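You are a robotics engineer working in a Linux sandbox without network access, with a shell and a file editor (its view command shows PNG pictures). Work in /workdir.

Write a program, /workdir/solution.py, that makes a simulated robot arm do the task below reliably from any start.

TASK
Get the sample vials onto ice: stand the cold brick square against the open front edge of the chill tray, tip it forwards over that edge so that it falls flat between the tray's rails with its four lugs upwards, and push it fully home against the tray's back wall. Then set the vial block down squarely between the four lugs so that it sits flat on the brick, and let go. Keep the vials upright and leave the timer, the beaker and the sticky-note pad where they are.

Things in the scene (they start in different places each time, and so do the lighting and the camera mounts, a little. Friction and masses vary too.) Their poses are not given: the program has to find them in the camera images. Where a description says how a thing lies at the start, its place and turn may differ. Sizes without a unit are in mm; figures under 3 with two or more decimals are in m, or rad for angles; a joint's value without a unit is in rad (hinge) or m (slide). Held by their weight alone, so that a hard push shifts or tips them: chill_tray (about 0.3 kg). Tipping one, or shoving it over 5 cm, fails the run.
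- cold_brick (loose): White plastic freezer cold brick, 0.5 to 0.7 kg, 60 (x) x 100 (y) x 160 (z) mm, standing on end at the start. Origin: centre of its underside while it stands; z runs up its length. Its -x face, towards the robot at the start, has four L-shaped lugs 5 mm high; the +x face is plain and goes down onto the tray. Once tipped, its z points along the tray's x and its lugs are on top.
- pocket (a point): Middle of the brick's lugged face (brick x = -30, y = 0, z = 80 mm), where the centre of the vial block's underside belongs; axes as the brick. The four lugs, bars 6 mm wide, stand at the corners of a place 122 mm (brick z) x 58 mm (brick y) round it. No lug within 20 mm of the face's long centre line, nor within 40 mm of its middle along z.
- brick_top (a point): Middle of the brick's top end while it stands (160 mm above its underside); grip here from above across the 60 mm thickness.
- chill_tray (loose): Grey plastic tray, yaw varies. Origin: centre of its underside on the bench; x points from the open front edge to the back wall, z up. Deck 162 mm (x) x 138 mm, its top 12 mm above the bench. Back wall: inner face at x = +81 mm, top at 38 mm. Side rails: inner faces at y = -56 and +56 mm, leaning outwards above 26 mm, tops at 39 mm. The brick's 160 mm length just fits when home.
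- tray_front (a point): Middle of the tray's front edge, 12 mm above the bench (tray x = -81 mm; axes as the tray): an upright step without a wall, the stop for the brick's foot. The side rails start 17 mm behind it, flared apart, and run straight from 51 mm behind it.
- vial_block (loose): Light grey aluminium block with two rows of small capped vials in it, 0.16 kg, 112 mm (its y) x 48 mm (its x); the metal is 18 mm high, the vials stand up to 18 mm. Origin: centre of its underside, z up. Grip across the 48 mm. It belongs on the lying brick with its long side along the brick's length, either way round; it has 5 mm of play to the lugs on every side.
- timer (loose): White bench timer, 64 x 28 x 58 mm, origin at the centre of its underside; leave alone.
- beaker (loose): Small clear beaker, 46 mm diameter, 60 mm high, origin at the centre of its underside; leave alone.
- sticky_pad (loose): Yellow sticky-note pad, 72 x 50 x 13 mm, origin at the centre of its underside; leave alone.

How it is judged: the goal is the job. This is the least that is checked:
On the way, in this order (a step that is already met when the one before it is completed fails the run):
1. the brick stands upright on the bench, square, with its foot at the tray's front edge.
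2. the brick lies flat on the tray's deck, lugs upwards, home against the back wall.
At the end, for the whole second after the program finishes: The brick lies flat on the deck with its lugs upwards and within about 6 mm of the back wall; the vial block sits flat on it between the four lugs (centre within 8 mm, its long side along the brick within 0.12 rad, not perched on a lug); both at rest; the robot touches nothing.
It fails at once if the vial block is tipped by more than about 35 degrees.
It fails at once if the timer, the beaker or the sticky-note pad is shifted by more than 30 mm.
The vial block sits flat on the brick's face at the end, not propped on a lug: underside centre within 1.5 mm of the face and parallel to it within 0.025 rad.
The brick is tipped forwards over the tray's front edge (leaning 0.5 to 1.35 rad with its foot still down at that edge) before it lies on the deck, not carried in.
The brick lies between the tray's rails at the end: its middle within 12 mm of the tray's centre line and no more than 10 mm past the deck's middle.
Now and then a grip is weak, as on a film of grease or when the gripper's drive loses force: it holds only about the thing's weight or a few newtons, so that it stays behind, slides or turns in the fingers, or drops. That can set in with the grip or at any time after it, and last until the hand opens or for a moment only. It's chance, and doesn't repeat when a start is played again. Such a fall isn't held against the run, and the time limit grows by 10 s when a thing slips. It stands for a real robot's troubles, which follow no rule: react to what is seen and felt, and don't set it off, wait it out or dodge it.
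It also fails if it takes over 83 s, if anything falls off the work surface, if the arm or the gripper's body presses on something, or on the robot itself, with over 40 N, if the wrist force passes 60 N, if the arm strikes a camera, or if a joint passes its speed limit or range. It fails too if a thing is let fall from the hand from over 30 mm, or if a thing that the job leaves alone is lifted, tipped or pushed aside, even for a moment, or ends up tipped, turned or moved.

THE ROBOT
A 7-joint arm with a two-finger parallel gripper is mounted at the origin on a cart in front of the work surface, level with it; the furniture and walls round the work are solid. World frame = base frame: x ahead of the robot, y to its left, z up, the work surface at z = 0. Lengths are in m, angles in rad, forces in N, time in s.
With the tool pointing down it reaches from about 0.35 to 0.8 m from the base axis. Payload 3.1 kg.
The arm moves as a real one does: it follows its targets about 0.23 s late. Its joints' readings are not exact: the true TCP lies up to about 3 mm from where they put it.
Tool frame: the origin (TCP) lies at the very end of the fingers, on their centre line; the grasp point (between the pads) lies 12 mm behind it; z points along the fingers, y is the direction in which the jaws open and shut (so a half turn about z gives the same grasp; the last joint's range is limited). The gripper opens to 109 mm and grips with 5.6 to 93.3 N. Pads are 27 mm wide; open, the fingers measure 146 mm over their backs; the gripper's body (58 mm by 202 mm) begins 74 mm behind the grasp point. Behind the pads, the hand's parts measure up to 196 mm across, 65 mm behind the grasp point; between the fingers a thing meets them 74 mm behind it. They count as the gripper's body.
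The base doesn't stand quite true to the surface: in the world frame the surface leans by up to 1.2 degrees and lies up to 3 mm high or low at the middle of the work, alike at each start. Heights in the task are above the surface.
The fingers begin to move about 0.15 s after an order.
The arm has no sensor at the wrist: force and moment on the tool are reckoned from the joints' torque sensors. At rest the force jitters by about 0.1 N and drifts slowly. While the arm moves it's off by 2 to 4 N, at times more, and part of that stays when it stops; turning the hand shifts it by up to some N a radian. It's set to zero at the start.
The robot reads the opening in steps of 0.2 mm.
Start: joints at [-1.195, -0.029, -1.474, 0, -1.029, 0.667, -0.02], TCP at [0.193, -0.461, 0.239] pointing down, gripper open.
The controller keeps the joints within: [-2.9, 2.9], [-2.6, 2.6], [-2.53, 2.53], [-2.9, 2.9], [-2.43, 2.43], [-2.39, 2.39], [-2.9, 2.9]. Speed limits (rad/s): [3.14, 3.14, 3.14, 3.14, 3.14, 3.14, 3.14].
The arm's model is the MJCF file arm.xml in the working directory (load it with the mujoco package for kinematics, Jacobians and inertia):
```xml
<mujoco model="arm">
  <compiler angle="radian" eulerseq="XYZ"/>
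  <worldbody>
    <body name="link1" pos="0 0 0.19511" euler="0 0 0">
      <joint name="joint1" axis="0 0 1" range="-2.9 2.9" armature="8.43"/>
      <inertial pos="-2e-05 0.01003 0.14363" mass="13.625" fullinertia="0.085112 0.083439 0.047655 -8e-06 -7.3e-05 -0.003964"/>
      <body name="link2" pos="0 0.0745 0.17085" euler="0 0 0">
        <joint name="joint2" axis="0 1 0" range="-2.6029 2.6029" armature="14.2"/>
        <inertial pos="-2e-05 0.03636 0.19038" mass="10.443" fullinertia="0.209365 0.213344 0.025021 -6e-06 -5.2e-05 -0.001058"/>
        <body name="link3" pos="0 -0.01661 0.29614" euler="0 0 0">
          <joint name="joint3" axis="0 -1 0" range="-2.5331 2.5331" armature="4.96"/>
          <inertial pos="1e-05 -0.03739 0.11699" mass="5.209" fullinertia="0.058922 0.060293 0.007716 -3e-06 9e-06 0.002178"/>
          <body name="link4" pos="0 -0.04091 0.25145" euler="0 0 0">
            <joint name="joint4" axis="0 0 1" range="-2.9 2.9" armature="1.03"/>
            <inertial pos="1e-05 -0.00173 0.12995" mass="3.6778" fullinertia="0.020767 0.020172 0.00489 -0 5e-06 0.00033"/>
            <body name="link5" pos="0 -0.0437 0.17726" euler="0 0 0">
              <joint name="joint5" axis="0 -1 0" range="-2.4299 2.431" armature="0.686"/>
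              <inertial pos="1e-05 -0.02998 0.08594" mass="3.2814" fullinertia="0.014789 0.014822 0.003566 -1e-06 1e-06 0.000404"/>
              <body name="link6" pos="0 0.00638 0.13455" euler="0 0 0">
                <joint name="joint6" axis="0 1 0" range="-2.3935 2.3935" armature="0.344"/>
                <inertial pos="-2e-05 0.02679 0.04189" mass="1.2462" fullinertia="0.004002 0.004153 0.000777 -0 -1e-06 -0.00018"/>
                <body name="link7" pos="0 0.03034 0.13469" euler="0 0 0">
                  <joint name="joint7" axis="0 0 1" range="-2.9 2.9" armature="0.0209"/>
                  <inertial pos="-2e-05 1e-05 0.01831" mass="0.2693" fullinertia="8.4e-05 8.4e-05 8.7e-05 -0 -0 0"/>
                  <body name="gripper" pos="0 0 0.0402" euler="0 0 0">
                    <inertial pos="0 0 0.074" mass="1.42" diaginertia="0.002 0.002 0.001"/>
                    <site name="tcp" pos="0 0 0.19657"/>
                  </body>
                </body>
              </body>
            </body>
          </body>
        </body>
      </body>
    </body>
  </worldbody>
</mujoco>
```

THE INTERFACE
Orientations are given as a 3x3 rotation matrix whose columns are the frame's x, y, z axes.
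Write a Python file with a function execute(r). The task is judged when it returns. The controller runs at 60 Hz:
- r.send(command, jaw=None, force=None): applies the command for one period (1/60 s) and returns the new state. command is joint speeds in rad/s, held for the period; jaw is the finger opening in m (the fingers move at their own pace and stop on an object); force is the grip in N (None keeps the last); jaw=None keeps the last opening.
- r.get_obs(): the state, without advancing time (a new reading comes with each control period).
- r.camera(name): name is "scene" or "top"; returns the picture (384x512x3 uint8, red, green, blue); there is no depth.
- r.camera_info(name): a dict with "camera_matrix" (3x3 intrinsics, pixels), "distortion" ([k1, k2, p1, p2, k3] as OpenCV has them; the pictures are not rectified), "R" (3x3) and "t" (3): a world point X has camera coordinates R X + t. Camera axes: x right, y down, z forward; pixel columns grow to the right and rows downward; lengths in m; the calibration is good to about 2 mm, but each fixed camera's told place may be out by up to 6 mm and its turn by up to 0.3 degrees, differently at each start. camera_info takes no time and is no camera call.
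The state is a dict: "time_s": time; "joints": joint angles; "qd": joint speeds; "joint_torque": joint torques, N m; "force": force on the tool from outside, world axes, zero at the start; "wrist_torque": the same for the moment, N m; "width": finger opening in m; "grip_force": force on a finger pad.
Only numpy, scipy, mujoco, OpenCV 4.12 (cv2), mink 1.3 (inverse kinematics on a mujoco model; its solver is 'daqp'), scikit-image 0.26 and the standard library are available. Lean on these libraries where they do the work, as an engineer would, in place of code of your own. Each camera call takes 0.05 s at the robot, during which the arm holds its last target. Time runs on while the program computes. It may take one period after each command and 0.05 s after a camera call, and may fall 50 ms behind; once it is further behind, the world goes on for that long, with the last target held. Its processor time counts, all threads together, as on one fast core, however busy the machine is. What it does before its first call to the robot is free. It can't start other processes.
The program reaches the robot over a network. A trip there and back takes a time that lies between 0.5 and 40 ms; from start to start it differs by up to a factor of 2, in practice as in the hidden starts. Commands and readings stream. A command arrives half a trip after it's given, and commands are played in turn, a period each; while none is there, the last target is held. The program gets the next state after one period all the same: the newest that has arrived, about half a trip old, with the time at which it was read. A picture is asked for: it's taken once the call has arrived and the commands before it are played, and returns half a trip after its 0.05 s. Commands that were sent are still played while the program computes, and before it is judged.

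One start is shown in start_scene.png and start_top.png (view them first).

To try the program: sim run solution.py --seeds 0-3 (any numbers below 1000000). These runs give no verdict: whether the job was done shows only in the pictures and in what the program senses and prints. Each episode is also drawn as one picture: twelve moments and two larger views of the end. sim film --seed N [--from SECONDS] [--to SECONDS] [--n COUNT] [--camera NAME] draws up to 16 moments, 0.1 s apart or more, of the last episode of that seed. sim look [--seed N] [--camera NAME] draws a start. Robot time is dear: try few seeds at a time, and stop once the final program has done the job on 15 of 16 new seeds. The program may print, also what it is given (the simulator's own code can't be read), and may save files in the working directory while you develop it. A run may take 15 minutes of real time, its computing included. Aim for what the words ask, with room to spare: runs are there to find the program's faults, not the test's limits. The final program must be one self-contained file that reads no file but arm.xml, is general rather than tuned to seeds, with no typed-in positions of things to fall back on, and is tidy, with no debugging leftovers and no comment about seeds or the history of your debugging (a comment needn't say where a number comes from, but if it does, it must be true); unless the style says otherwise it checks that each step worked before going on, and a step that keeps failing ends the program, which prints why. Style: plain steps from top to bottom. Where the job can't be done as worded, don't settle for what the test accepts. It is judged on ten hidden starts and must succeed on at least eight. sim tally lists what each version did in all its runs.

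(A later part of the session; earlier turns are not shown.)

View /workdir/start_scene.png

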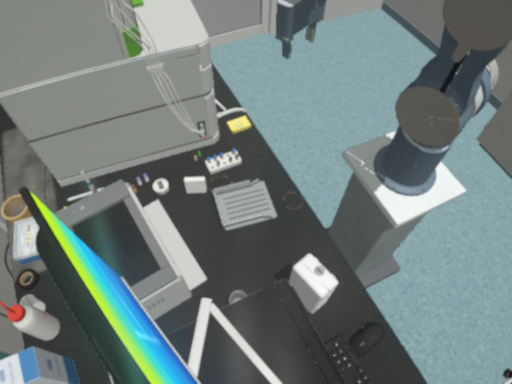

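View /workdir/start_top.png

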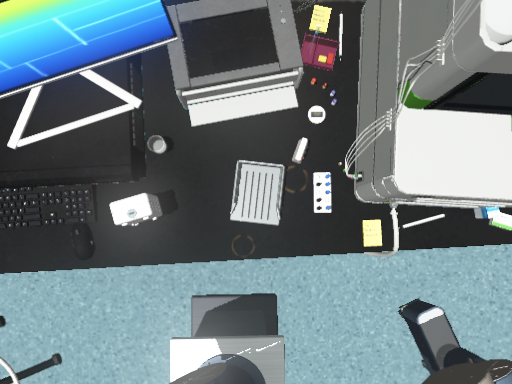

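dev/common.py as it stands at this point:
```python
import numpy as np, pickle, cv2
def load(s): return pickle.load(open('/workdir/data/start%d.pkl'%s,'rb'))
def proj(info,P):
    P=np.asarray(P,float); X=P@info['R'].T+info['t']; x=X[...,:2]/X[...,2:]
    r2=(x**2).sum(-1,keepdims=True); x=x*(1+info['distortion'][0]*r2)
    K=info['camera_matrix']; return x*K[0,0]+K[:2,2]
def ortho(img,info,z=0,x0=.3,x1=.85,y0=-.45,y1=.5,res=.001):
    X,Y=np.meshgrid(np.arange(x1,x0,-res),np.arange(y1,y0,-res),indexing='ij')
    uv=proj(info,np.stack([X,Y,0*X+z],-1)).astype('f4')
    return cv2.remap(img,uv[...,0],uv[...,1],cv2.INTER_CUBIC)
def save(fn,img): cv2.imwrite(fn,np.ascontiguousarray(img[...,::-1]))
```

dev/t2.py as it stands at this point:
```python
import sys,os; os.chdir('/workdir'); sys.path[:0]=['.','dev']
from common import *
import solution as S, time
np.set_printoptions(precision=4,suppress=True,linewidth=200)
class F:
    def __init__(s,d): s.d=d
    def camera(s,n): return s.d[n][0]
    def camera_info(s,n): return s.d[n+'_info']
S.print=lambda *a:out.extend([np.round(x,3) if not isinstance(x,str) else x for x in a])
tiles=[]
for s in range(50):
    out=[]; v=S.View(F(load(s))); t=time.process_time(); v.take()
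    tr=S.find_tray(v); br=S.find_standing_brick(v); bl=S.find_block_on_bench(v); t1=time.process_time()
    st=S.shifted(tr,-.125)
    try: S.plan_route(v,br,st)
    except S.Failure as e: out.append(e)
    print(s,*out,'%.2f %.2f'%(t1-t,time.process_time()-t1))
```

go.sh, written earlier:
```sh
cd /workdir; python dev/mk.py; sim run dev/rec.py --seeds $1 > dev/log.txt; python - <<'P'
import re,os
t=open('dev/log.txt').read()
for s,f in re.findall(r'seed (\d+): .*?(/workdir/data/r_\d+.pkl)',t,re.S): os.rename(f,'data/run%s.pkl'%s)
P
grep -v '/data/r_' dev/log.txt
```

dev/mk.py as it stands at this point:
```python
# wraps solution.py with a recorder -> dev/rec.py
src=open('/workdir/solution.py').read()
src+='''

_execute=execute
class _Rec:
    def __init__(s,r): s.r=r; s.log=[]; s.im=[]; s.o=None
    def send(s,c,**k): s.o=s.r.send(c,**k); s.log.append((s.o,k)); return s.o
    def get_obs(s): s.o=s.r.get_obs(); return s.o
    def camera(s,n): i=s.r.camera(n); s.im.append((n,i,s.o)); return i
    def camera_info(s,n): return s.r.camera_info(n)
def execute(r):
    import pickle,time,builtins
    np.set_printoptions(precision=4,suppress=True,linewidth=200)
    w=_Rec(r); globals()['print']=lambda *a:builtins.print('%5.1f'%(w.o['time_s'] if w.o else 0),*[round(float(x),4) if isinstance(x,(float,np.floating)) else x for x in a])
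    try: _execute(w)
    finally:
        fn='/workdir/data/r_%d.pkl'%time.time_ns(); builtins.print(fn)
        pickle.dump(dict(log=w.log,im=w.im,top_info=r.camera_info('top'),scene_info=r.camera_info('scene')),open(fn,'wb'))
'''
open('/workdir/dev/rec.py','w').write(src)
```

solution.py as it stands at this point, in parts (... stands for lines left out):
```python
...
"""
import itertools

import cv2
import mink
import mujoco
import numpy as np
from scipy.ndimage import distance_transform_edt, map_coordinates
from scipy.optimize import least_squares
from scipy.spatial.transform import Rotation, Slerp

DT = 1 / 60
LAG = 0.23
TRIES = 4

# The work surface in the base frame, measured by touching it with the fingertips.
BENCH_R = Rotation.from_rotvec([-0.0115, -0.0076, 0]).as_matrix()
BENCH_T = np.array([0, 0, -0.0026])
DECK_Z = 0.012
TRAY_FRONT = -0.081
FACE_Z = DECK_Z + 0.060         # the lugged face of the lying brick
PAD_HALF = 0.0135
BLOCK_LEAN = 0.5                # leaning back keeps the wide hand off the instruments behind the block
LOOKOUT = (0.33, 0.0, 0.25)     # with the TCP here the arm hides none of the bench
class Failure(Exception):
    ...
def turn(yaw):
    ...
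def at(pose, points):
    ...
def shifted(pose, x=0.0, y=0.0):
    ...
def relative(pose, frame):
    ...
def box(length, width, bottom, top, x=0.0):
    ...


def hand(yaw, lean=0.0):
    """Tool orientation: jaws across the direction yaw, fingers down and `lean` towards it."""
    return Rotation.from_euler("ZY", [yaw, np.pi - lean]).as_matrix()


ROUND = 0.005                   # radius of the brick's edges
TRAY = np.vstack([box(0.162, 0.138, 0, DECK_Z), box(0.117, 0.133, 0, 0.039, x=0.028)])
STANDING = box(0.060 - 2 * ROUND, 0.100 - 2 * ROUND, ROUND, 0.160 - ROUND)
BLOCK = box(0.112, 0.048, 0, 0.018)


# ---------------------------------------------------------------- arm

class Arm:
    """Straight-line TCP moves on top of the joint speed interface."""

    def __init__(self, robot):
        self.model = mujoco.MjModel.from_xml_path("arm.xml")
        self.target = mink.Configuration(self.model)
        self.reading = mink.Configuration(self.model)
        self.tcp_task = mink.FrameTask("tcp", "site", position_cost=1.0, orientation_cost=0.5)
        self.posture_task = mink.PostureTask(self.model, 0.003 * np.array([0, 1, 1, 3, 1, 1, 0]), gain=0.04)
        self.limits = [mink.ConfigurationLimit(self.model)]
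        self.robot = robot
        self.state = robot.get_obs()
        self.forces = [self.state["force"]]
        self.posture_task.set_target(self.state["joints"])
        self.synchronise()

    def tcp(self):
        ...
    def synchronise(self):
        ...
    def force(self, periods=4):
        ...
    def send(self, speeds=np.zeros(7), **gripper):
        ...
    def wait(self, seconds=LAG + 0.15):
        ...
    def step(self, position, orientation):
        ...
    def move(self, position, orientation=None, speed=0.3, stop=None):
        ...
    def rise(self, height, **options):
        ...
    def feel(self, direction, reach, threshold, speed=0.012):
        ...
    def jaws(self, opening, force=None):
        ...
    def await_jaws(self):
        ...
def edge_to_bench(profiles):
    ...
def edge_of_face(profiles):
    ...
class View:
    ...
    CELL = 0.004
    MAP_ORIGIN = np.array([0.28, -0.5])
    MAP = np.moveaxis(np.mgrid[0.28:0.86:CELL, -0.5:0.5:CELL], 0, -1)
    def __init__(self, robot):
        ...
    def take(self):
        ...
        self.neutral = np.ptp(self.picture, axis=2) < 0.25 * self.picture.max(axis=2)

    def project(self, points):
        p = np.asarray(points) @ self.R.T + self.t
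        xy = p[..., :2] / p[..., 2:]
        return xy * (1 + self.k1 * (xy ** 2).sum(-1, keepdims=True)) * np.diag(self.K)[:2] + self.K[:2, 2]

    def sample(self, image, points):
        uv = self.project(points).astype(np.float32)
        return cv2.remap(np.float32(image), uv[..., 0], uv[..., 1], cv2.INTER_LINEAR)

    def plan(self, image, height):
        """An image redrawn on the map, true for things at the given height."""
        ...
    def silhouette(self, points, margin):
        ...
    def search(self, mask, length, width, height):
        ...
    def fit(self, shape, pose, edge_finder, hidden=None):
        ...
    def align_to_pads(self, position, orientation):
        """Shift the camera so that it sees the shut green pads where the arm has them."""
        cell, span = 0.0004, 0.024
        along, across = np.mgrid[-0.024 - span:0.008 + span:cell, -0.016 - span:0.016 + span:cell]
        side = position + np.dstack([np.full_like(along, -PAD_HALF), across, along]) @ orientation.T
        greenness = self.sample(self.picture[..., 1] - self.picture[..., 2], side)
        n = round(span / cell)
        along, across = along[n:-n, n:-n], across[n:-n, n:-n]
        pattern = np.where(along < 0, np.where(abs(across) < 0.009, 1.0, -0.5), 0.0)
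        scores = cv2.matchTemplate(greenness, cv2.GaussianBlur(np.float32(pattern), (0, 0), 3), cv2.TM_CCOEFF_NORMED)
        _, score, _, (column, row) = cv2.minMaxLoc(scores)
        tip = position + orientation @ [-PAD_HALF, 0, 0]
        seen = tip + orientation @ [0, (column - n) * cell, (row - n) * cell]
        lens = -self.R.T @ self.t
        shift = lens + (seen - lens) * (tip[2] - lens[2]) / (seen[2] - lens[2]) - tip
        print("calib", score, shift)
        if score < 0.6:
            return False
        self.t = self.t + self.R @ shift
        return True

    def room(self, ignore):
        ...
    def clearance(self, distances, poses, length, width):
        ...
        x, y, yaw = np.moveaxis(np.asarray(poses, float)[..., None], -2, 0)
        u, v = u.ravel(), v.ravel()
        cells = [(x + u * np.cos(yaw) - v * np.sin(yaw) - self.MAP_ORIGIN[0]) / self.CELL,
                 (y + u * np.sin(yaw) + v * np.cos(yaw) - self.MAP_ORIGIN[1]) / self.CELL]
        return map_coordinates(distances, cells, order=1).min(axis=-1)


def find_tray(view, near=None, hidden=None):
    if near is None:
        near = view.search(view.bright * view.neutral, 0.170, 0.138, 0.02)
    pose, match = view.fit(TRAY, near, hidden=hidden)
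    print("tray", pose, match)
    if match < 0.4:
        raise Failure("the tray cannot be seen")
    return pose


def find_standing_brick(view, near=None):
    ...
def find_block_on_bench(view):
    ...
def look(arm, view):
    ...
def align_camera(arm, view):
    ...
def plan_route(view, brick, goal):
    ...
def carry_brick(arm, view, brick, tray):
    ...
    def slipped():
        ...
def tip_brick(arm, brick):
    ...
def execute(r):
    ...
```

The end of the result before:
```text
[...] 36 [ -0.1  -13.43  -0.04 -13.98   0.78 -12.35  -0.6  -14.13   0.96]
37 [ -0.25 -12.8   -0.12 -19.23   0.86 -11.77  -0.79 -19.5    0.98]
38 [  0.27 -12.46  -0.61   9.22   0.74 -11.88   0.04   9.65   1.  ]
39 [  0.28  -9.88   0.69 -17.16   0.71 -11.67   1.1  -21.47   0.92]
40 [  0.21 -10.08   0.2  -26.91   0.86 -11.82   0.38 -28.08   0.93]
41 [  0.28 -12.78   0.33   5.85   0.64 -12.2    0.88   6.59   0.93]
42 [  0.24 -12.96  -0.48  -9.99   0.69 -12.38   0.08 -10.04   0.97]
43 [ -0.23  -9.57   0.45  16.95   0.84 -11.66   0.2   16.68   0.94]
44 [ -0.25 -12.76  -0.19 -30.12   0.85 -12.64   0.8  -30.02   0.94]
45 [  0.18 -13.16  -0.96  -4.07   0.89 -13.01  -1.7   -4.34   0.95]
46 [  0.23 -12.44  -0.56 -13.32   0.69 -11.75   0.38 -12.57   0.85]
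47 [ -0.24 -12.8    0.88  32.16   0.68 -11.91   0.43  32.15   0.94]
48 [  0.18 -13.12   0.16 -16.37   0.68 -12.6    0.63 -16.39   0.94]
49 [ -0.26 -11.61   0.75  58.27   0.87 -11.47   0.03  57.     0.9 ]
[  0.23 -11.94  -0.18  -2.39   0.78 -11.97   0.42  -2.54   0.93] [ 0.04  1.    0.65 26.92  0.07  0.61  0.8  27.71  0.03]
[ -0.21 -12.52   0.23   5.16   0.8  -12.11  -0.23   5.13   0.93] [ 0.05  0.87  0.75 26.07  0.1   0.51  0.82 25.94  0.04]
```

```bash
cd /workdir; export PYTHONPATH=$PYTHONPATH:/workdir:/workdir/dev; python - <<'E'
s=open('solution.py').read()
s=s.replace('''ROUND = 0.005                   # radius of the brick's edges
TRAY = np.vstack([box(0.162, 0.138, 0, DECK_Z), box(0.117, 0.133, 0, 0.039, x=0.028)])
STANDING = box(0.060 - 2 * ROUND, 0.100 - 2 * ROUND, ROUND, 0.160 - ROUND)
BLOCK = box(0.112, 0.048, 0, 0.018)
''','''# Shapes as the camera sees them. The brick's edges are rounded, so its faces look a little small.
TRAY = np.vstack([box(0.162, 0.137, 0, DECK_Z), box(0.116, 0.132, 0, 0.039, x=0.028)])
BRICK_END = box(0.058, 0.098, 0.157, 0.157)
BRICK_FACE = box(0.158, 0.098, FACE_Z - 0.003, FACE_Z - 0.003)
BLOCK = box(0.112, 0.048, 0, 0.018)
VIALS = list(itertools.product((-0.044, -0.022, 0, 0.022, 0.044), (-0.013, 0.013)))
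CAP_Z = 0.034
''')
s=s.replace('''        print("calib", score, shift)\n''','''        print("calib", score, shift)  #D\n''')
a=s.index('def find_tray')
s=s[:a]+'''def find_tray(view, near=None, brick_corners=None):
    """Pose of the tray, which the brick with the given corners may partly hide."""
    if near is None:
        near = view.search(view.bright * view.neutral, 0.170, 0.138, 0.02)
    hidden = None if brick_corners is None else view.silhouette(brick_corners, 2)
    pose, match = view.fit(TRAY, near, edge_to_bench, hidden)
    print("tray", pose, match)  #D
    if match < 0.4:
        raise Failure("the tray cannot be made out")
    return pose


def find_standing_brick(view, near=None):
    """Pose of the brick if it stands on end, else None. Looks everywhere if it is not at `near`."""
    if near is not None:
        pose, match = view.fit(BRICK_END, near, edge_of_face)
        print("brick near", pose, match)  #D
        if match > 0.75:
            return pose
    white = np.clip((view.grey - 130) / 80, 0, 1) * view.neutral
    pose, match = view.fit(BRICK_END, view.search(white, 0.060, 0.100, 0.160), edge_of_face)
    print("brick", pose, match)  #D
    return pose if match > 0.6 else None


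def find_lying_brick(view, tray):
    """Pose of the brick if it lies along the tray, else None."""
    along = np.arange(-0.16, -0.06, 0.001)
    line = at(tray, np.column_stack([along, 0 * along, np.full_like(along, FACE_Z)]))
    foot = along[np.argmax(view.sample(view.grey, line[None])[0] > 130)]
    fits = [view.fit(BRICK_FACE, shifted(tray, foot + 0.080, y), edge_of_face) for y in (0, -0.005, 0.005)]
    pose, match = max(fits, key=lambda fit: fit[1])
    print("lying", pose, match)  #D
    return pose if match > 0.55 else None


def find_vials(view, near, base):
    """Pose of the upright block at height `base` within some centimetres of `near`, from its
    dark vial caps alone, else None. This works on the white brick, where it has no outline."""
    cell = 0.001
    u, v = np.mgrid[-54:55, -22:23] * cell
    pattern = np.float32(sum(np.hypot(u - x, v - y) < 0.0055 for x, y in VIALS))
    pattern = cv2.GaussianBlur(pattern, (0, 0), 1.5)
    spots = cv2.morphologyEx(view.picture[..., 0], cv2.MORPH_BLACKHAT, np.ones((7, 7)))
    grid = np.dstack([*np.mgrid[-104:105, -62:63] * cell, np.full((209, 125), base + CAP_Z)])

    def best_at(yaw):
        frame = np.array([near[0], near[1], yaw])
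        scores = cv2.matchTemplate(view.sample(spots, at(frame, grid)), pattern, cv2.TM_CCOEFF_NORMED)
        _, score, _, (column, row) = cv2.minMaxLoc(scores)
        return score, shifted(frame, (row - 50) * cell, (column - 40) * cell)

    pose = near
    for yaws in (np.arange(-0.6, 0.61, 0.1), np.arange(-0.06, 0.061, 0.012)):
        score, pose = max(map(best_at, pose[2] + yaws), key=lambda found: found[0])
    print("vials", pose, score)  #D
    return pose if score > 0.55 else None


def find_block_on_bench(view):
    """Pose of the upright block on the bench."""
    blue = np.uint8((view.picture[..., 2] - view.picture[..., 0] > 70) & (view.picture[..., 2] > 150))
    near_caps = cv2.dilate(blue, np.ones((35, 35), np.uint8))
    rough = view.search(view.bright * view.neutral * near_caps, 0.112, 0.048, 0.018)
    pose, match = view.fit(BLOCK, rough, edge_to_bench)
    print("block", pose, match)  #D
    by_vials = find_vials(view, pose, 0.0)
    if by_vials is None:
        raise Failure("the vial block is not to be seen upright")
    return pose if match > 0.8 else by_vials


def standing_corners(brick):
    return at(brick, box(0.070, 0.100, 0, 0.160))


def lying_corners(brick):
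    return at(brick, box(0.160, 0.100, DECK_Z, FACE_Z))


# ---------------------------------------------------------------- planning

def plan_route(view, brick, goal):
    """Via pose for a short way along the bench that keeps the brick clear of everything."""
    things, edge = view.room(view.silhouette(standing_corners(brick), 3))
    share = np.linspace(0, 1, 12)[:, None, None]
    offsets = np.mgrid[-0.15:0.061:0.015, -0.18:0.181:0.03].reshape(2, -1).T
    vias = np.array([[*((brick + goal)[:2] / 2 + offset), yaw]
                     for offset in offsets for yaw in ((brick[2] + goal[2]) / 2, goal[2])])
    poses = np.concatenate([brick + share * (vias - brick), vias + share * (goal - vias)])
    gaps = view.clearance(things, poses, 0.064, 0.100)
    support = view.clearance(edge, poses, 0, 0)
    legs = np.linalg.norm([(vias - brick)[:, :2], (goal - vias)[:, :2]], axis=2)
    stretch = np.repeat(legs, len(share), axis=0)
    crowding = 20 * np.maximum(0.014 - gaps, 0) + 10 * np.maximum(0.015 - support, 0)
    best = (stretch * (1 + 10 * crowding)).sum(axis=0).argmin()
    print("route", vias[best], gaps[:, best].min(), support[:, best].min())  #D
    away_from_start = np.linalg.norm((poses[:, best] - brick)[:, :2], axis=1) > 0.02
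    if np.any(gaps[away_from_start, best] < 0.001):
        raise Failure("there is no free way for the brick to the tray")
    return vias[best]


def gap_to_apron(block, tray):
    """Distance from the block to the patch before the tray that the brick and the fingers need."""
    outline = np.mgrid[-0.056:0.057:0.008, -0.024:0.025:0.008, 0:1].reshape(3, -1).T
    x, y, _ = at(relative(block, tray), outline).T
    return np.hypot(np.maximum(abs(x - TRAY_FRONT + 0.045) - 0.045, 0), np.maximum(abs(y) - 0.050, 0)).min()


def plan_parking(view, block, tray):
    """The nearest free place for the block that is well off the patch before the tray."""
    things, edge = view.room(view.silhouette(at(block, box(0.112, 0.048, 0, 0.036)), 3))
    shifts = sorted(np.mgrid[-0.12:0.121:0.01, -0.15:0.151:0.01].reshape(2, -1).T, key=np.linalg.norm)
    for shift in shifts:
        pose = block + [*shift, 0]
        if (gap_to_apron(pose, tray) > 0.025 and view.clearance(edge, pose, 0.112, 0.048) > 0.005
                and view.clearance(things, pose, 0.112, 0.048) > 0.012
                and view.clearance(things, pose, 0.030, 0.104) > 0.005):
            return pose
    raise Failure("the block is in the brick's way and there is no room to move it")


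# ---------------------------------------------------------------- actions

def look(arm, view):
    """Draw the hand back from the bench and take a picture."""
    arm.move(LOOKOUT, hand(0))
    arm.wait(0.15)
    view.take()


def carry_brick(arm, view, brick, tray):
    """Grip the standing brick, carry it just above the bench and stand it against the tray."""
    grip_z, hover = 0.125, 0.006
    stage = shifted(tray, TRAY_FRONT - 0.030 - 0.014)
    at_tray = np.abs(relative(brick, stage)[:2]).max() < 0.02
    route = [stage] if at_tray else [plan_route(view, brick, stage), stage]
    quarter = np.pi / 2 if brick[1] + stage[1] > 0 else -np.pi / 2

    arm.jaws(0.095, force=60)
    arm.move([*brick[:2], 0.195], hand(brick[2] + quarter))
    arm.move([*brick[:2], grip_z], speed=0.1)
    arm.wait(0.15)
    arm.jaws(0.0)
    width = arm.await_jaws()
    empty = arm.force(8)[2]

    def slipped():
        return arm.force(8)[2] > empty - 2.0 or abs(arm.state["width"] - 0.060) > 0.006

    arm.rise(grip_z + hover)
    arm.wait()
    print("weight", empty - arm.force(8)[2], width, arm.state["grip_force"])  #D
    held = not slipped() and all(
        arm.move([*pose[:2], grip_z + hover], hand(pose[2] + quarter), speed=0.08, stop=slipped) for pose in route)
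    if held:
        # A little past touching, so that the foot ends against the edge and squares the tray.
        arm.move(at(tray, [TRAY_FRONT - 0.030 + 0.002, 0, grip_z + hover]), speed=0.018)
    else:
        print("the brick slipped in the fingers")
    arm.wait()
    if not slipped():
        contact = arm.feel([0, 0, -1], hover + 0.006, 3.5)
        print("down", contact)  #D
    arm.jaws(0.095)
    arm.await_jaws()
    arm.rise(0.195)


def tip_brick(arm, brick):
    """Push the top of the lugged face forwards until the brick topples."""
    height, touch = 0.148, -0.030 - PAD_HALF
    arm.jaws(0.0, force=20)
    arm.move(at(brick, [touch - 0.018, 0, 0.20]), hand(brick[2]))
    arm.move(at(brick, [touch - 0.018, 0, height]), speed=0.12)
    arm.move(at(brick, [touch + 0.075, 0, height]), speed=0.04)
    arm.wait(0.6)


def push_brick(arm, brick, tray, gap):
    """Push the lying brick's foot along the tray with two fingers, a little further than the gap."""
    height, touch = 0.035, -0.080 - PAD_HALF
    line = np.array([brick[0], brick[1], tray[2]])
    arm.jaws(0.045)
    arm.move(at(line, [touch - 0.014, 0, 0.10]), hand(tray[2]))
    arm.move(at(line, [touch - 0.014, 0, height]), speed=0.08)
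    arm.wait(LAG)
    arm.feel(turn(tray[2])[:, 0], 0.014 + gap + 0.003, 15, speed=0.025)
    arm.wait(0.15)
    arm.move(at(line, [touch + gap - 0.015, 0, height]))
    arm.rise(0.10)


def move_block(arm, block, base, goal, goal_base):
    """Take the block from a surface at height `base` and set it down on one at `goal_base`.
    Returns whether it was felt to land at just that height."""
    opening, play = 0.066, 0.002
    corner = PAD_HALF * np.sin(BLOCK_LEAN)      # how far the leaning pads reach below the TCP
    carry_z = FACE_Z + 0.022 + corner + play

    def over(pose, height):
        return at(pose, [0.005, 0, height]), hand(pose[2], BLOCK_LEAN)

    def release():
        arm.jaws(opening)
        arm.await_jaws()
        arm.rise(FACE_Z + 0.065)

    def slipped():
        return abs(arm.state["width"] - 0.048) > 0.004

    # Find the surface with the open fingers, then grip the metal just above it.
    arm.jaws(opening, force=50)
    arm.move(*over(block, FACE_Z + 0.065))
    arm.move(*over(block, base + corner + 0.026), speed=0.15)
    arm.move(*over(block, base + corner + 0.009), speed=0.03, stop=lambda: arm.force()[2] - arm.force(40)[2] > 5)
    arm.wait(LAG)
    contact = arm.feel([0, 0, -1], 0.018, 3.0)
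    print("surface", contact, base + corner)  #D
    if contact is None or contact[2] > base + corner + 0.008:
        print("the fingers did not reach the surface beside the block")
        release()
        return False
    grip_z = contact[2] + play
    arm.move(*over(block, grip_z))
    arm.jaws(0.0)
    width = arm.await_jaws()
    print("grip", width, arm.state["grip_force"])  #D

    carry_z += grip_z - (base + corner + play)
    held = (not slipped() and arm.rise(carry_z, speed=0.12, stop=slipped)
            and arm.move(*over(goal, carry_z), speed=0.18, stop=slipped))
    arm.wait()
    if not held or slipped():
        print("the block slipped in the fingers")
        if arm.await_jaws() > 0.02:
            # Still between the fingers: put it back where it came from.
            if np.linalg.norm((arm.position - over(block, 0)[0])[:2]) > 0.002:
                arm.rise(carry_z + 0.02)
                arm.move(*over(block, carry_z + 0.02), speed=0.18)
                arm.wait()
            arm.feel([0, 0, -1], arm.position[2] - grip_z + play, 3.0, speed=0.025)
        release()
        return False

    landing_z = grip_z + goal_base - base
    if carry_z > landing_z + 0.025:
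        arm.move(*over(goal, landing_z + 0.022), speed=0.1)
        arm.wait()
    contact = arm.feel([0, 0, -1], arm.position[2] - landing_z + 0.006, 3.5, speed=0.014)
    print("landing", contact, landing_z, arm.state["width"], arm.state["grip_force"])  #D
    seated = contact is not None and abs(contact[2] - landing_z) < 0.0025 and not slipped()
    release()
    return seated


# ---------------------------------------------------------------- the job

def align_camera(arm, view):
    """Show the shut fingers to the camera to take out the error in its told place."""
    arm.jaws(0.0, force=20)
    arm.move([0.32, -0.22, 0.25], hand(-0.6), speed=0.35)
    arm.move([0.36, -0.05, 0.25], hand(0, 0.2), speed=0.35)
    for x in (0.56, 0.58, 0.60):
        arm.move([x, 0, 0.15], hand(0, 0.8))
        arm.wait(0.6)
        arm.synchronise()
        view.take()
        if view.align_to_pads(*arm.tcp()):
            return
    raise Failure("the camera does not see the finger pads")


def clear_the_way(arm, view, tray):
    """Move the block aside if it lies where the brick has to stand."""
    for attempt in itertools.count():
        block = find_block_on_bench(view)
        if gap_to_apron(block, tray) > 0.010:
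            return
        if attempt == TRIES:
            raise Failure("the block could not be moved out of the brick's way")
        move_block(arm, block, 0.0, plan_parking(view, block, tray), 0.0)
        look(arm, view)


def stand_brick_at_tray(arm, view, tray):
    """Returns the poses of the brick and the tray once the brick stands square at the front edge."""
    place = None
    for attempt in itertools.count():
        brick = find_standing_brick(view, place)
        if brick is None:
            raise Failure("the brick is not to be seen standing on end")
        tray = find_tray(view, tray, standing_corners(brick))
        place = shifted(tray, TRAY_FRONT - 0.030)
        error = relative(brick, place)
        print("stand", error)  #D
        if np.all(abs(error) < [0.004, 0.0055, 0.06]):
            return brick, tray
        if attempt == TRIES:
            raise Failure("the brick could not be stood against the tray")
        carry_brick(arm, view, brick, tray)
        look(arm, view)


def tip_brick_into_tray(arm, view, tray):
    """Stand the brick at the tray and topple it. Returns the tray's pose before the fall."""
    for _ in range(TRIES):
        brick, tray = stand_brick_at_tray(arm, view, tray)
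        tip_brick(arm, brick)
        look(arm, view)
        if find_lying_brick(view, tray) is not None:
            return tray
    raise Failure("the brick does not fall into the tray")


def push_brick_home(arm, view, tray):
    """Returns the pose of the brick once it lies against the back wall."""
    for attempt in itertools.count():
        brick = find_lying_brick(view, tray)
        if brick is None:
            raise Failure("the brick does not lie flat in the tray")
        tray = find_tray(view, tray, lying_corners(brick))
        x, y, yaw = relative(brick, tray)
        gap = 0.001 - x
        print("home", gap, y, yaw)  #D
        if attempt > 0 and gap < 0.003:
            if abs(y) > 0.009:
                raise Failure("the brick lies on a rail")
            return brick
        if attempt == TRIES:
            raise Failure("the brick does not go home")
        push_brick(arm, brick, tray, max(gap, 0.0))
        look(arm, view)


def set_block_on_brick(arm, view, brick):
    """Set the block between the lugs, taking it up again for as long as it sits badly."""
    seated = False
    for attempt in itertools.count():
        block, base = find_vials(view, brick, FACE_Z), FACE_Z
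        if block is None:
            block, base = find_block_on_bench(view), 0.0
        else:
            x, y, yaw = abs(relative(block, brick))
            print("placed", relative(block, brick), seated)  #D
            # The play is 5 mm. The picture may overstate the offset of a block felt to be seated.
            if max(x + 0.024 * yaw, y + 0.056 * yaw) < (0.007 if seated else 0.004):
                return
        if attempt == TRIES:
            raise Failure("the block could not be set between the lugs")
        seated = move_block(arm, block, base, brick, FACE_Z)
        look(arm, view)
        brick = find_lying_brick(view, brick)
        if brick is None:
            raise Failure("the brick can no longer be made out")


def execute(r):
    arm, view = Arm(r), View(r)
    try:
        align_camera(arm, view)
        look(arm, view)
        tray = find_tray(view)
        clear_the_way(arm, view, tray)
        tray = tip_brick_into_tray(arm, view, tray)
        brick = push_brick_home(arm, view, tray)
        set_block_on_brick(arm, view, brick)
        print("done: the block sits between the lugs of the brick, which is home in the tray")
    except Failure as failure:
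        print("stopped:", failure)
'''
s=s.replace("self.limits = [mink.ConfigurationLimit(self.model)]","self.limits = [mink.ConfigurationLimit(self.model, min_distance_from_limits=0.1)]")
open('solution.py','w').write(s)
s=open('dev/mk.py').read()
s=s.replace("i=s.r.camera(n); s.im.append((n,i,s.o)); return i","i=s.r.camera(n); s.im.append((n,i,s.o)); return i")
s=s.replace("    try: _execute(w)\n","    try: _execute(w); w.camera('scene')\n")
open('dev/mk.py','w').write(s)
E
cat > dev/t2.py <<'E'
from common import *
import solution as S, time, mujoco
np.set_printoptions(precision=4,suppress=True,linewidth=200)
class F:
    def __init__(s,d): s.d=d; s.q=np.array([-1.195, -0.029, -1.474, 0, -1.029, 0.667, -0.02]); s.Q=[]
    def camera(s,n): return s.d[n][0]
    def camera_info(s,n): return s.d[n+'_info']
    def get_obs(s): return dict(joints=s.q.copy(),force=np.zeros(3),width=.05)
    def send(s,v,**k): s.q=s.q+v/60; s.Q.append(s.q); return s.get_obs()
out=[]
S.print=lambda *a:out.append(a)
D=[]
for s in range(50):
    out.clear(); f=F(load(s)); v=S.View(f); v.take()
    tr=S.find_tray(v); br=S.find_standing_brick(v); bl=S.find_block_on_bench(v); vi=out[-1]
    D.append([*S.relative(vi[1],bl),vi[2],bl[1]])
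    g=S.gap_to_apron(bl,tr); msg=''
    if g<.01: msg=S.plan_parking(v,bl,tr)-bl
    else:
      try: S.plan_route(v,br,S.shifted(tr,-.125)); msg=out[-1]
      except S.Failure as e: msg=e
    fp=S.find_vials(v,tr,S.FACE_Z); sc=out[-1][2]
    a=S.Arm(f); a.move([0.32, -0.22, 0.25], S.hand(-0.6)); a.move([0.36, -0.05, 0.25], S.hand(0,.2)); err=0
    for p,R in [(S.LOOKOUT,S.hand(0)),([*br[:2],.125],S.hand(br[2]+(1.57 if br[1]+tr[1]>0 else -1.57))),(S.LOOKOUT,S.hand(0)),(S.at(tr,[-.175,0,.148]),S.hand(tr[2])),(S.at(tr,[-.14,0,.035]),S.hand(tr[2])),(S.LOOKOUT,S.hand(0)),([*bl[:2],.13],S.hand(bl[2],.5)),([*bl[:2],.01],S.hand(bl[2],.5)),([*tr[:2],.08],S.hand(tr[2],.5)),(S.LOOKOUT,S.hand(0))]:
        a.move(p,R); err=max(err,np.linalg.norm(a.tcp()[0]-p))
    Q=np.array(f.Q)
    print(s,'%.3f'%g,msg,'fp %.2f'%sc,'err %.4f'%err,abs(Q).max(0).round(2),abs(np.diff(Q,axis=0)).max().round(3)*60)
D=np.array(D); print(D.mean(0),D.std(0),D.min(0),D[D[:,4]>0].mean(0),D[D[:,4]<0].mean(0))
E
python dev/t2.py
```

```text
0 0.172 ('route', array([ 0.507 , -0.0759, -0.2457]), np.float64(0.011368174531368937), np.float64(0.05649169929672869)) fp 0.33 err 0.0000 [1.19 0.73 2.09 0.6  1.31 0.67 1.62] 1.74
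1 0.085 ('route', array([ 0.4127, -0.1028,  0.0062]), np.float64(0.011165130607942955), np.float64(0.04866456671609368)) fp 0.44 err 0.0000 [1.19 0.73 2.21 0.57 1.31 0.67 1.23] 1.92
2 0.142 ('route', array([ 0.4505, -0.0529, -0.1893]), np.float64(0.010811449701555348), np.float64(0.07847671354372733)) fp 0.28 err 0.0000 [1.19 0.73 2.19 0.6  1.31 0.67 1.5 ] 1.6199999999999999
3 0.094 ('route', array([ 0.456 , -0.144 , -0.0791]), np.float64(0.01091065480623456), np.float64(0.08797892971863522)) fp 0.34 err 0.0000 [1.19 0.73 2.28 0.5  1.31 0.67 1.3 ] 1.5
4 0.096 ('route', array([ 0.3746,  0.0343, -0.0449]), np.float64(0.010274826458035818), np.float64(0.018426874779081004)) fp 0.34 err 0.0000 [1.19 0.73 2.32 0.35 1.31 0.67 0.97] 1.14
5 0.089 ('route', array([ 0.4477, -0.0517, -0.1124]), np.float64(0.011592614005578867), np.float64(0.081602928549005)) fp 0.36 err 0.0000 [1.19 0.73 2.2  0.15 1.31 0.67 0.6 ] 0.7799999999999999
6 0.138 ('route', array([ 0.4696,  0.1105, -0.0597]), np.float64(0.010768909219764769), np.float64(0.0992890102852553)) fp 0.47 err 0.0000 [1.19 0.73 2.29 0.57 1.31 0.67 1.46] 2.4
7 0.115 ('route', array([ 0.452 , -0.0429, -0.046 ]), np.float64(0.010705738342279534), np.float64(0.08259688802496194)) fp 0.32 err 0.0000 [1.19 0.73 2.18 0.6  1.31 0.67 1.42] 1.7999999999999998
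8 0.061 ('route', array([ 0.4625, -0.0127,  0.1433]), np.float64(0.01026013714277653), np.float64(0.056431974331229096)) fp 0.31 err 0.0000 [1.19 0.73 2.38 0.42 1.31 0.67 1.01] 1.26
9 0.145 ('route', array([0.4518, 0.0982, 0.1598]), np.float64(0.010503760945699272), np.float64(0.0838182066766839)) fp 0.47 err 0.0000 [1.19 0.73 2.43 0.44 1.31 0.67 1.31] 1.44
10 0.255 ('route', array([ 0.4781,  0.1168, -0.1758]), np.float64(0.009926616048057764), np.float64(0.08022845305868678)) fp 0.48 err 0.0000 [1.19 0.73 2.38 0.36 1.31 0.67 0.93] 1.68
11 0.171 ('route', array([ 0.4355,  0.026 , -0.2339]), np.float64(0.011701629116255274), np.float64(0.07935684789838814)) fp 0.40 err 0.0000 [1.19 0.73 2.19 0.34 1.31 0.67 0.67] 1.6199999999999999
12 0.000 [-0.01  0.05  0.  ] fp 0.49 err 0.0000 [1.19 0.74 2.43 0.34 1.31 0.67 1.48] 1.6199999999999999
13 0.085 ('route', array([ 0.4994, -0.0083, -0.1214]), np.float64(0.010707757610904142), np.float64(0.11125738275743416)) fp 0.49 err 0.0000 [1.19 0.73 2.43 0.26 1.31 0.67 1.6 ] 1.6199999999999999
14 0.091 ('route', array([ 0.3822, -0.0437,  0.0944]), np.float64(0.010032479690702274), np.float64(0.018164976217471446)) fp 0.46 err 0.0000 [1.19 0.73 2.38 0.2  1.31 0.67 0.76] 0.96
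15 0.052 ('route', array([ 0.4358, -0.0119, -0.1204]), np.float64(0.011088213147690965), np.float64(0.0705474993118877)) fp 0.40 err 0.0000 [1.19 0.73 2.43 0.35 1.31 0.67 1.12] 1.3199999999999998
16 0.130 ('route', array([ 0.4851, -0.1443, -0.0792]), np.float64(0.010864551056035907), np.float64(0.06930475849359358)) fp 0.43 err 0.0000 [1.19 0.73 2.22 0.55 1.31 0.67 1.16] 2.1
17 0.125 ('route', array([ 0.4509,  0.0474, -0.0769]), np.float64(0.010321145376426442), np.float64(0.08479928826753196)) fp 0.40 err 0.0000 [1.19 0.73 2.15 0.57 1.31 0.67 1.42] 2.34
18 0.117 ('route', array([ 0.3887,  0.0672, -0.208 ]), np.float64(0.00999029248819886), np.float64(0.016323817563644722)) fp 0.37 err 0.0000 [1.19 0.73 2.32 0.54 1.31 0.67 1.28] 2.4
19 0.280 ('route', array([ 0.4772,  0.1086, -0.2189]), np.float64(0.010707223190159404), np.float64(0.10643366605225384)) fp 0.49 err 0.0000 [1.19 0.73 2.3  0.33 1.31 0.67 0.95] 1.2
20 0.109 ('route', array([0.4162, 0.06  , 0.0132]), np.float64(0.00927816517043445), np.float64(0.05622008596993891)) fp 0.27 err 0.0000 [1.19 0.73 2.33 0.12 1.31 0.67 1.67] 1.5
21 0.318 ('route', array([ 0.4426,  0.1448, -0.2074]), np.float64(0.009679570997265664), np.float64(0.07579455395144166)) fp 0.50 err 0.0000 [1.19 0.73 2.26 0.41 1.31 0.67 0.86] 1.92
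22 0.106 ('route', array([0.4027, 0.0787, 0.0883]), np.float64(0.004005857835805264), np.float64(0.042664697619374976)) fp 0.37 err 0.0000 [1.19 0.73 2.39 0.14 1.31 0.67 1.21] 1.38
23 0.044 ('route', array([ 0.3856,  0.056 , -0.0673]), np.float64(0.01054017310886414), np.float64(0.02163131741614828)) fp 0.46 err 0.0000 [1.19 0.73 2.13 0.56 1.31 0.67 1.21] 1.5
24 0.086 ('route', array([ 0.433 , -0.0405,  0.0074]), np.float64(0.011520010042448065), np.float64(0.07302540576878222)) fp 0.45 err 0.0000 [1.19 0.73 2.2  0.6  1.31 0.67 1.45] 1.98
25 0.126 ('route', array([ 0.4027, -0.0927, -0.0105]), np.float64(0.010874183427257008), np.float64(0.038691925479017855)) fp 0.32 err 0.0000 [1.19 0.73 2.43 0.44 1.31 0.67 1.04] 1.3199999999999998
26 0.086 ('route', array([ 0.4686,  0.0511, -0.0271]), np.float64(0.010992563535586709), np.float64(0.11263944314139834)) fp 0.47 err 0.0000 [1.19 0.73 2.4  0.21 1.31 0.67 1.08] 1.26
27 0.097 ('route', array([0.4483, 0.0623, 0.3264]), np.float64(0.010434908520612237), np.float64(0.08427482345983092)) fp 0.34 err 0.0000 [1.19 0.73 2.1  0.53 1.31 0.67 1.5 ] 1.44
28 0.000 [-0.01  0.04  0.  ] fp 0.49 err 0.0000 [1.19 0.73 2.4  0.32 1.31 0.67 0.63] 1.2
29 0.149 ('route', array([0.3793, 0.0664, 0.0839]), np.float64(0.008319926965114681), np.float64(0.01950963016186075)) fp 0.40 err 0.0000 [1.19 0.73 2.28 0.46 1.31 0.67 1.19] 1.38
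30 0.183 ('route', array([ 0.3882,  0.01  , -0.1635]), np.float64(0.011094811635950805), np.float64(0.028183742801262755)) fp 0.27 err 0.0000 [1.19 0.73 2.28 0.55 1.31 0.67 1.26] 1.3199999999999998
31 0.078 ('route', array([ 0.5015, -0.0758, -0.0112]), np.float64(0.01282698251864889), np.float64(0.12946898034083087)) fp 0.44 err 0.0000 [1.19 0.73 2.31 0.08 1.31 0.67 1.32] 1.5599999999999998
32 0.109 ('route', array([0.3922, 0.1028, 0.0563]), np.float64(0.010566955838847094), np.float64(0.03216556694594482)) fp 0.48 err 0.0000 [1.19 0.73 2.28 0.51 1.31 0.67 1.19] 2.4
33 0.211 ('route', array([ 0.4275, -0.0955,  0.0127]), np.float64(0.01030250070238379), np.float64(0.06289169475645462)) fp 0.47 err 0.0000 [1.19 0.73 2.16 0.58 1.31 0.67 1.34] 1.38
34 0.059 ('route', array([0.4085, 0.1398, 0.0749]), np.float64(0.009492134957756231), np.float64(0.05252981926431207)) fp 0.47 err 0.0000 [1.19 0.76 2.43 0.4  1.31 0.67 1.36] 1.44
35 0.027 ('route', array([0.4599, 0.0125, 0.2239]), np.float64(0.01056103615600199), np.float64(0.0999040261605408)) fp 0.34 err 0.0000 [1.19 0.73 2.17 0.32 1.31 0.67 1.6 ] 1.68
36 0.144 ('route', array([ 0.4376, -0.0854, -0.0091]), np.float64(0.01223724309058025), np.float64(0.07361046726219635)) fp 0.48 err 0.0000 [1.19 0.73 2.28 0.51 1.31 0.67 1.51] 1.68
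37 0.093 ('route', array([ 0.4185, -0.0383,  0.1042]), np.float64(0.00965754629682442), np.float64(0.05054907253108033)) fp 0.44 err 0.0000 [1.19 0.73 2.29 0.41 1.31 0.67 1.34] 1.5
38 0.051 ('route', array([ 0.4025, -0.0573,  0.0673]), np.float64(0.010223445018835604), np.float64(0.030456721311863465)) fp 0.26 err 0.0000 [1.19 0.73 2.31 0.24 1.31 0.67 1.1 ] 1.26
39 0.112 ('route', array([ 0.4354,  0.0931, -0.1558]), np.float64(0.010857137197801962), np.float64(0.07125027968136442)) fp 0.47 err 0.0000 [1.19 0.73 2.35 0.54 1.31 0.67 1.29] 2.4
40 0.104 ('route', array([ 0.4366,  0.0077, -0.2504]), np.float64(0.010875595221756329), np.float64(0.08061315695449496)) fp 0.42 err 0.0000 [1.19 0.73 2.33 0.17 1.31 0.67 0.85] 1.0799999999999998
41 0.081 ('route', array([ 0.4891, -0.0954,  0.1154]), np.float64(0.010101858923742157), np.float64(0.09794536718123148)) fp 0.43 err 0.0000 [1.19 0.73 2.01 0.58 1.31 0.67 1.59] 1.6199999999999999
42 0.111 ('route', array([0.3648, 0.1077, 0.1196]), np.float64(0.010752835032284119), np.float64(0.0047794571867268015)) fp 0.46 err 0.0000 [1.19 0.73 2.39 0.48 1.31 0.67 1.04] 1.2
43 0.240 ('route', array([ 0.4758, -0.0717, -0.0961]), np.float64(0.010129288269569544), np.float64(0.06020593322962199)) fp 0.27 err 0.0000 [1.19 0.73 2.18 0.57 1.31 0.67 1.25] 1.44
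Traceback (most recent call last):
  File "/workdir/dev/t2.py", line 15, in <module>
    tr=S.find_tray(v); br=S.find_standing_brick(v); bl=S.find_block_on_bench(v); vi=out[-1]
                                                       ~~~~~~~~~~~~~~~~~~~~~^^^
  File "/workdir/solution.py", line 382, in find_block_on_bench
    raise Failure("the vial block is not to be seen upright")
solution.Failure: the vial block is not to be seen upright
```

```bash
cd /workdir; export PYTHONPATH=$PYTHONPATH:/workdir:/workdir/dev; python - <<'E'
s=open('solution.py').read()
s=s.replace('''VIALS = list(itertools.product((-0.044, -0.022, 0, 0.022, 0.044), (-0.013, 0.013)))
CAP_Z = 0.034
''','''BLUE_CAPS = np.array([[x, -0.013, 0.034] for x in (-0.044, 0, 0.022, 0.044)])
''')
a=s.index('def find_vials'); b=s.index('def standing_corners')
s=s[:a]+'''def find_vials(view, base):
    """Pose of the block from its row of blue caps, if it is upright at height `base`, else None.
    This also works on the white brick, where the block shows no outline."""
    red, green, blue = cv2.split(view.picture)
    blueness = np.minimum(blue - red, 2 * (blue - green))
    spots, count = label(blueness > 45)
    pixels = np.reshape(center_of_mass(np.maximum(blueness, 0), spots, range(1, count + 1)), (-1, 2))[:, ::-1]
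    caps = view.locate(pixels, base + BLUE_CAPS[0, 2])
    best_miss, best = 0.004, None
    for first, last in zip(*np.nonzero(abs(cdist(caps, caps) - 0.088) < 0.008)):
        row = caps[last] - caps[first]
        pose = shifted([*(caps[first] + row / 2)[:2], np.arctan2(row[1], row[0])], y=-BLUE_CAPS[0, 1])
        miss = cdist(at(pose, BLUE_CAPS)[:, :2], caps[:, :2]).min(axis=1).max()
        if miss < best_miss:
            best_miss, best = miss, relative(pose, (0, 0, 0))
    print("vials", best, best_miss, count)  #D
    return best


def find_block_on_bench(view):
    by_vials = find_vials(view, 0.0)
    if by_vials is None:
        raise Failure("the vial block is not to be seen upright")
    pose, match = view.fit(BLOCK, by_vials, edge_to_bench)
    print("block", pose, match)  #D
    return pose if match > 0.8 else by_vials


'''+s[b:]
s=s.replace("from scipy.ndimage import distance_transform_edt, map_coordinates","from scipy.ndimage import center_of_mass, distance_transform_edt, label, map_coordinates")
s=s.replace("from scipy.spatial.transform","from scipy.spatial.distance import cdist\nfrom scipy.spatial.transform")
s=s.replace('''    def sample(self''','''    def locate(self, pixels, height):
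        """The points at a given height that are seen at the pixels."""
        xy = cv2.undistortPoints(np.float64(pixels)[:, None].copy(), self.K, np.array([self.k1, 0, 0, 0]))[:, 0]
        rays = np.column_stack([xy, np.ones(len(xy))]) @ self.R
        lens = -self.R.T @ self.t
        return lens + rays * (height - lens[2]) / rays[:, 2:]

    def sample(self''')
s=s.replace('''        lens = -self.R.T @ self.t
        shift = lens + (seen - lens) * (tip[2] - lens[2]) / (seen[2] - lens[2]) - tip
''','''        shift = self.locate(self.project([seen]), tip[2])[0] - tip
''')
s=s.replace('''        block, base = find_vials(view, brick, FACE_Z), FACE_Z
        if block is None:
''','''        block, base = find_vials(view, FACE_Z), FACE_Z
        if block is None or np.any(abs(relative(block, brick)[:2]) > [0.080, 0.050]):
''')
open('solution.py','w').write(s)
E
sed -i 's/vi=out\[-1\]/vi=out[-2]/; s/^    fp=S.find_vials.*/    sc=vi[3]/; s/range(50)/range(50)/' dev/t2.py; python dev/t2.py | tail -9
```

```text
42 0.111 ('route', array([0.3648, 0.1077, 0.1196]), np.float64(0.010752835032284119), np.float64(0.0047794571867268015)) fp 32.00 err 0.0000 [1.19 0.73 2.39 0.48 1.31 0.67 1.04] 1.2
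43 0.240 ('route', array([ 0.4758, -0.0717, -0.0961]), np.float64(0.010129288269569544), np.float64(0.06020593322962199)) fp 18.00 err 0.0000 [1.19 0.73 2.18 0.57 1.31 0.67 1.25] 1.44
44 0.191 ('route', array([ 0.4201, -0.0908, -0.1041]), np.float64(0.01030563513035547), np.float64(0.047288365961227735)) fp 12.00 err 0.0000 [1.19 0.73 2.26 0.6  1.31 0.67 1.49] 1.5599999999999998
45 0.057 ('route', array([ 0.4458, -0.0703,  0.1532]), np.float64(0.011232333659486728), np.float64(0.0737787952617083)) fp 18.00 err 0.0000 [1.19 0.73 2.15 0.52 1.31 0.67 1.21] 1.44
46 0.000 [ 0.01 -0.03  0.  ] fp 18.00 err 0.0000 [1.19 0.73 2.43 0.47 1.31 0.67 1.06] 1.2
47 0.204 ('route', array([ 0.4219, -0.1828, -0.1984]), np.float64(0.010628042044306257), np.float64(0.045874327150547595)) fp 35.00 err 0.0000 [1.19 0.73 2.3  0.28 1.31 0.67 0.79] 0.96
48 0.093 ('route', array([ 0.3887,  0.0293, -0.0352]), np.float64(0.009959126805069786), np.float64(0.024800316360826254)) fp 24.00 err 0.0000 [1.19 0.73 2.24 0.31 1.31 0.67 1.05] 1.3199999999999998
49 0.072 ('route', array([ 0.4676, -0.017 ,  0.0581]), np.float64(0.01137555969046568), np.float64(0.10356174646219066)) fp 23.00 err 0.0000 [1.19 0.73 2.36 0.1  1.31 0.67 0.55] 0.96
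[ 0.     -0.0001 -0.0004  0.0004 -0.0268] [0.0003 0.0011 0.0032 0.0001 0.2177] [-0.001  -0.0019 -0.0115  0.0002 -0.2942] [ 0.0001 -0.0013 -0.0012  0.0004  0.2112] [ 0.      0.0008  0.0002  0.0004 -0.2139]
```

```bash
cd /workdir; python - <<'E'
s=open('solution.py').read()
a=s.index('def find_block_on_bench'); b=s.index('def standing_corners')
s=s[:a]+'''def find_block_on_bench(view):
    block = find_vials(view, 0.0)
    if block is None:
        raise Failure("the vial block is not to be seen upright")
    return block


'''+s[b:]
s=s.replace("BLOCK = box(0.112, 0.048, 0, 0.018)\n","")
open('solution.py','w').write(s)
E
bash dev/go.sh 1,12,37
```

```text
seed 1: ran (42.54 s, 0.43 s of it while the program computed)
  peaks (forces smoothed over 0.04 s; joint_speed as a share of its limit): {'wrist_N': 17.39, 'joint_speed': 0.59}
  printed:
      4.1 calib 0.9878 [-0.0041  0.0078 -0.    ]
      5.5 tray [0.5538 0.0217 0.0061] 0.9845
      5.5 vials [ 0.5547  0.1605 -0.2677] 0.0002 12
      5.5 brick [ 0.5547 -0.1821  0.3062] 0.8611
      5.5 tray [0.5538 0.0217 0.0061] 0.9845
      5.5 stand [ 0.1106 -0.2038  0.3001]
      5.5 route [ 0.4167 -0.1106  0.0061] 0.0111 0.0487
      9.2 weight 9.1874 0.0597 59.8579
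     15.1 down [0.4453 0.0215 0.1246]
     17.7 brick near [0.4452 0.023  0.008 ] 0.8611
     17.7 tray [0.5569 0.0218 0.0037] 0.7526
     17.7 stand [-0.0007  0.0016  0.0043]
     23.1 lying [0.5418 0.0242 0.0132] 1.0
     23.1 lying [0.5418 0.0242 0.0132] 1.0
     23.1 tray [0.564  0.0218 0.0043] 0.7784
     23.1 home 0.0232 0.0025 0.0089
     29.5 lying [0.5692 0.0244 0.0082] 1.0
     29.5 tray [0.5685 0.0218 0.0025] 0.5722
     29.5 home 0.0003 0.0026 0.0057
     29.5 vials [ 0.5509  0.1498 -0.2676] 0.0024 12
     29.5 vials [ 0.5547  0.1605 -0.2676] 0.0002 12
     33.7 surface [0.5589 0.1594 0.0063] 0.0065
     34.4 grip 0.0477 50.2417
     38.6 landing [0.5745 0.0248 0.0775] 0.0803 0.0477 50.2973
     41.1 lying [0.5677 0.0208 0.    ] 0.9886
     41.1 vials [ 0.5715  0.0221 -0.0049] 0.0005 12
     41.1 placed [ 0.0037  0.0013 -0.0049] False
     41.1 done: the block sits between the lugs of the brick, which is home in the tray
seed 12: ran (44.83 s, 0.62 s of it while the program computed)
  peaks (forces smoothed over 0.04 s; joint_speed as a share of its limit): {'wrist_N': 24.63, 'joint_speed': 0.64}
  printed:
      4.1 calib 0.9846 [ 0.0008  0.0052 -0.    ]
      5.6 tray [ 0.6016  0.0884 -0.167 ] 0.9737
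      5.6 vials [0.436  0.1624 0.1987] 0.0005 107
      9.8 surface [0.4407 0.1637 0.0058] 0.0065
     10.5 grip 0.0477 49.9988
     15.5 landing [0.4416 0.224  0.0069] 0.0078 0.0477 50.0122
     18.3 vials [0.4368 0.2241 0.2023] 0.0004 127
     18.3 brick [ 0.5657 -0.1524 -0.1669] 1.0
     18.3 tray [ 0.6016  0.0884 -0.1671] 0.9737
     18.3 stand [ 0.1156 -0.2435  0.0002]
     18.3 route [ 0.447   0.0084 -0.1671] 0.0101 0.083
     22.0 weight 9.6351 0.0597 59.9465
     28.0 down [0.4947 0.1069 0.1246]
     30.9 brick near [ 0.4944  0.1076 -0.1675] 0.9231
     30.9 tray [ 0.6014  0.0886 -0.1729] 0.6947
     30.9 stand [0.0023 0.0003 0.0054]
     36.8 lying [ 0.5881  0.0921 -0.164 ] 1.0
     36.8 lying [ 0.5881  0.0921 -0.164 ] 1.0
     36.8 tray [ 0.6082  0.0875 -0.1744] 0.6842
     36.8 home 0.0216 0.001 0.0104
     43.3 lying [ 0.6125  0.0869 -0.1733] 1.0
     43.3 tray [ 0.7024  0.0721 -0.1611] 0.2193
     43.3 stopped: the tray cannot be made out
seed 37: ran (43.79 s, 0.61 s of it while the program computed)
  peaks (forces smoothed over 0.04 s; joint_speed as a share of its limit): {'wrist_N': 21.34, 'joint_speed': 0.61}
  printed:
      4.1 calib 0.9896 [ 0.0046  0.003  -0.    ]
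      5.6 tray [0.5445 0.0651 0.1042] 1.0
      5.6 vials [0.4811 0.2278 0.1525] 0.0003 57
      5.6 brick [ 0.5577 -0.2548 -0.1948] 0.9808
      5.6 tray [0.5445 0.0651 0.1043] 1.0
      5.6 stand [ 0.0908 -0.3195 -0.2991]
      5.6 route [ 0.4139 -0.0413  0.1043] 0.0097 0.0499
      9.5 weight 6.5978 0.0597 59.8563
     16.2 down [0.4367 0.0539 0.1245]
     18.8 brick near [0.4358 0.0545 0.1083] 0.9346
     18.8 tray [0.5457 0.0654 0.1098] 0.7173
     18.8 stand [ 0.0006  0.0012 -0.0015]
     24.2 lying [0.5267 0.0644 0.1077] 1.0
     24.2 lying [0.5267 0.0644 0.1077] 1.0
     24.2 tray [0.5504 0.066  0.11  ] 0.7382
     24.2 home 0.0248 0.001 -0.0023
     30.6 lying [0.5545 0.068  0.1155] 0.9419
     30.6 tray [0.5544 0.0665 0.1082] 0.5602
     30.6 home 0.0007 0.0015 0.0073
     30.6 vials [0.4807 0.2144 0.1527] 0.0023 66
     30.6 vials [0.4811 0.2278 0.1527] 0.0003 66
     34.9 surface [0.4858 0.229  0.0059] 0.0065
     35.5 grip 0.0477 49.9977
     39.9 landing [0.5598 0.069  0.0777] 0.0799 0.0477 50.0008
     42.4 lying [0.5533 0.0605 0.1098] 0.907
     42.4 vials [0.5561 0.0612 0.1163] 0.0003 60
     42.4 placed [0.0028 0.0004 0.0065] True
     42.4 done: the block sits between the lugs of the brick, which is home in the tray
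seed 1 drawn, picture: /workdir/pics/film_57_1.png
seed 12 drawn, picture: /workdir/pics/film_57_12.png
seed 37 drawn, picture: /workdir/pics/film_57_37.png
3 run
```

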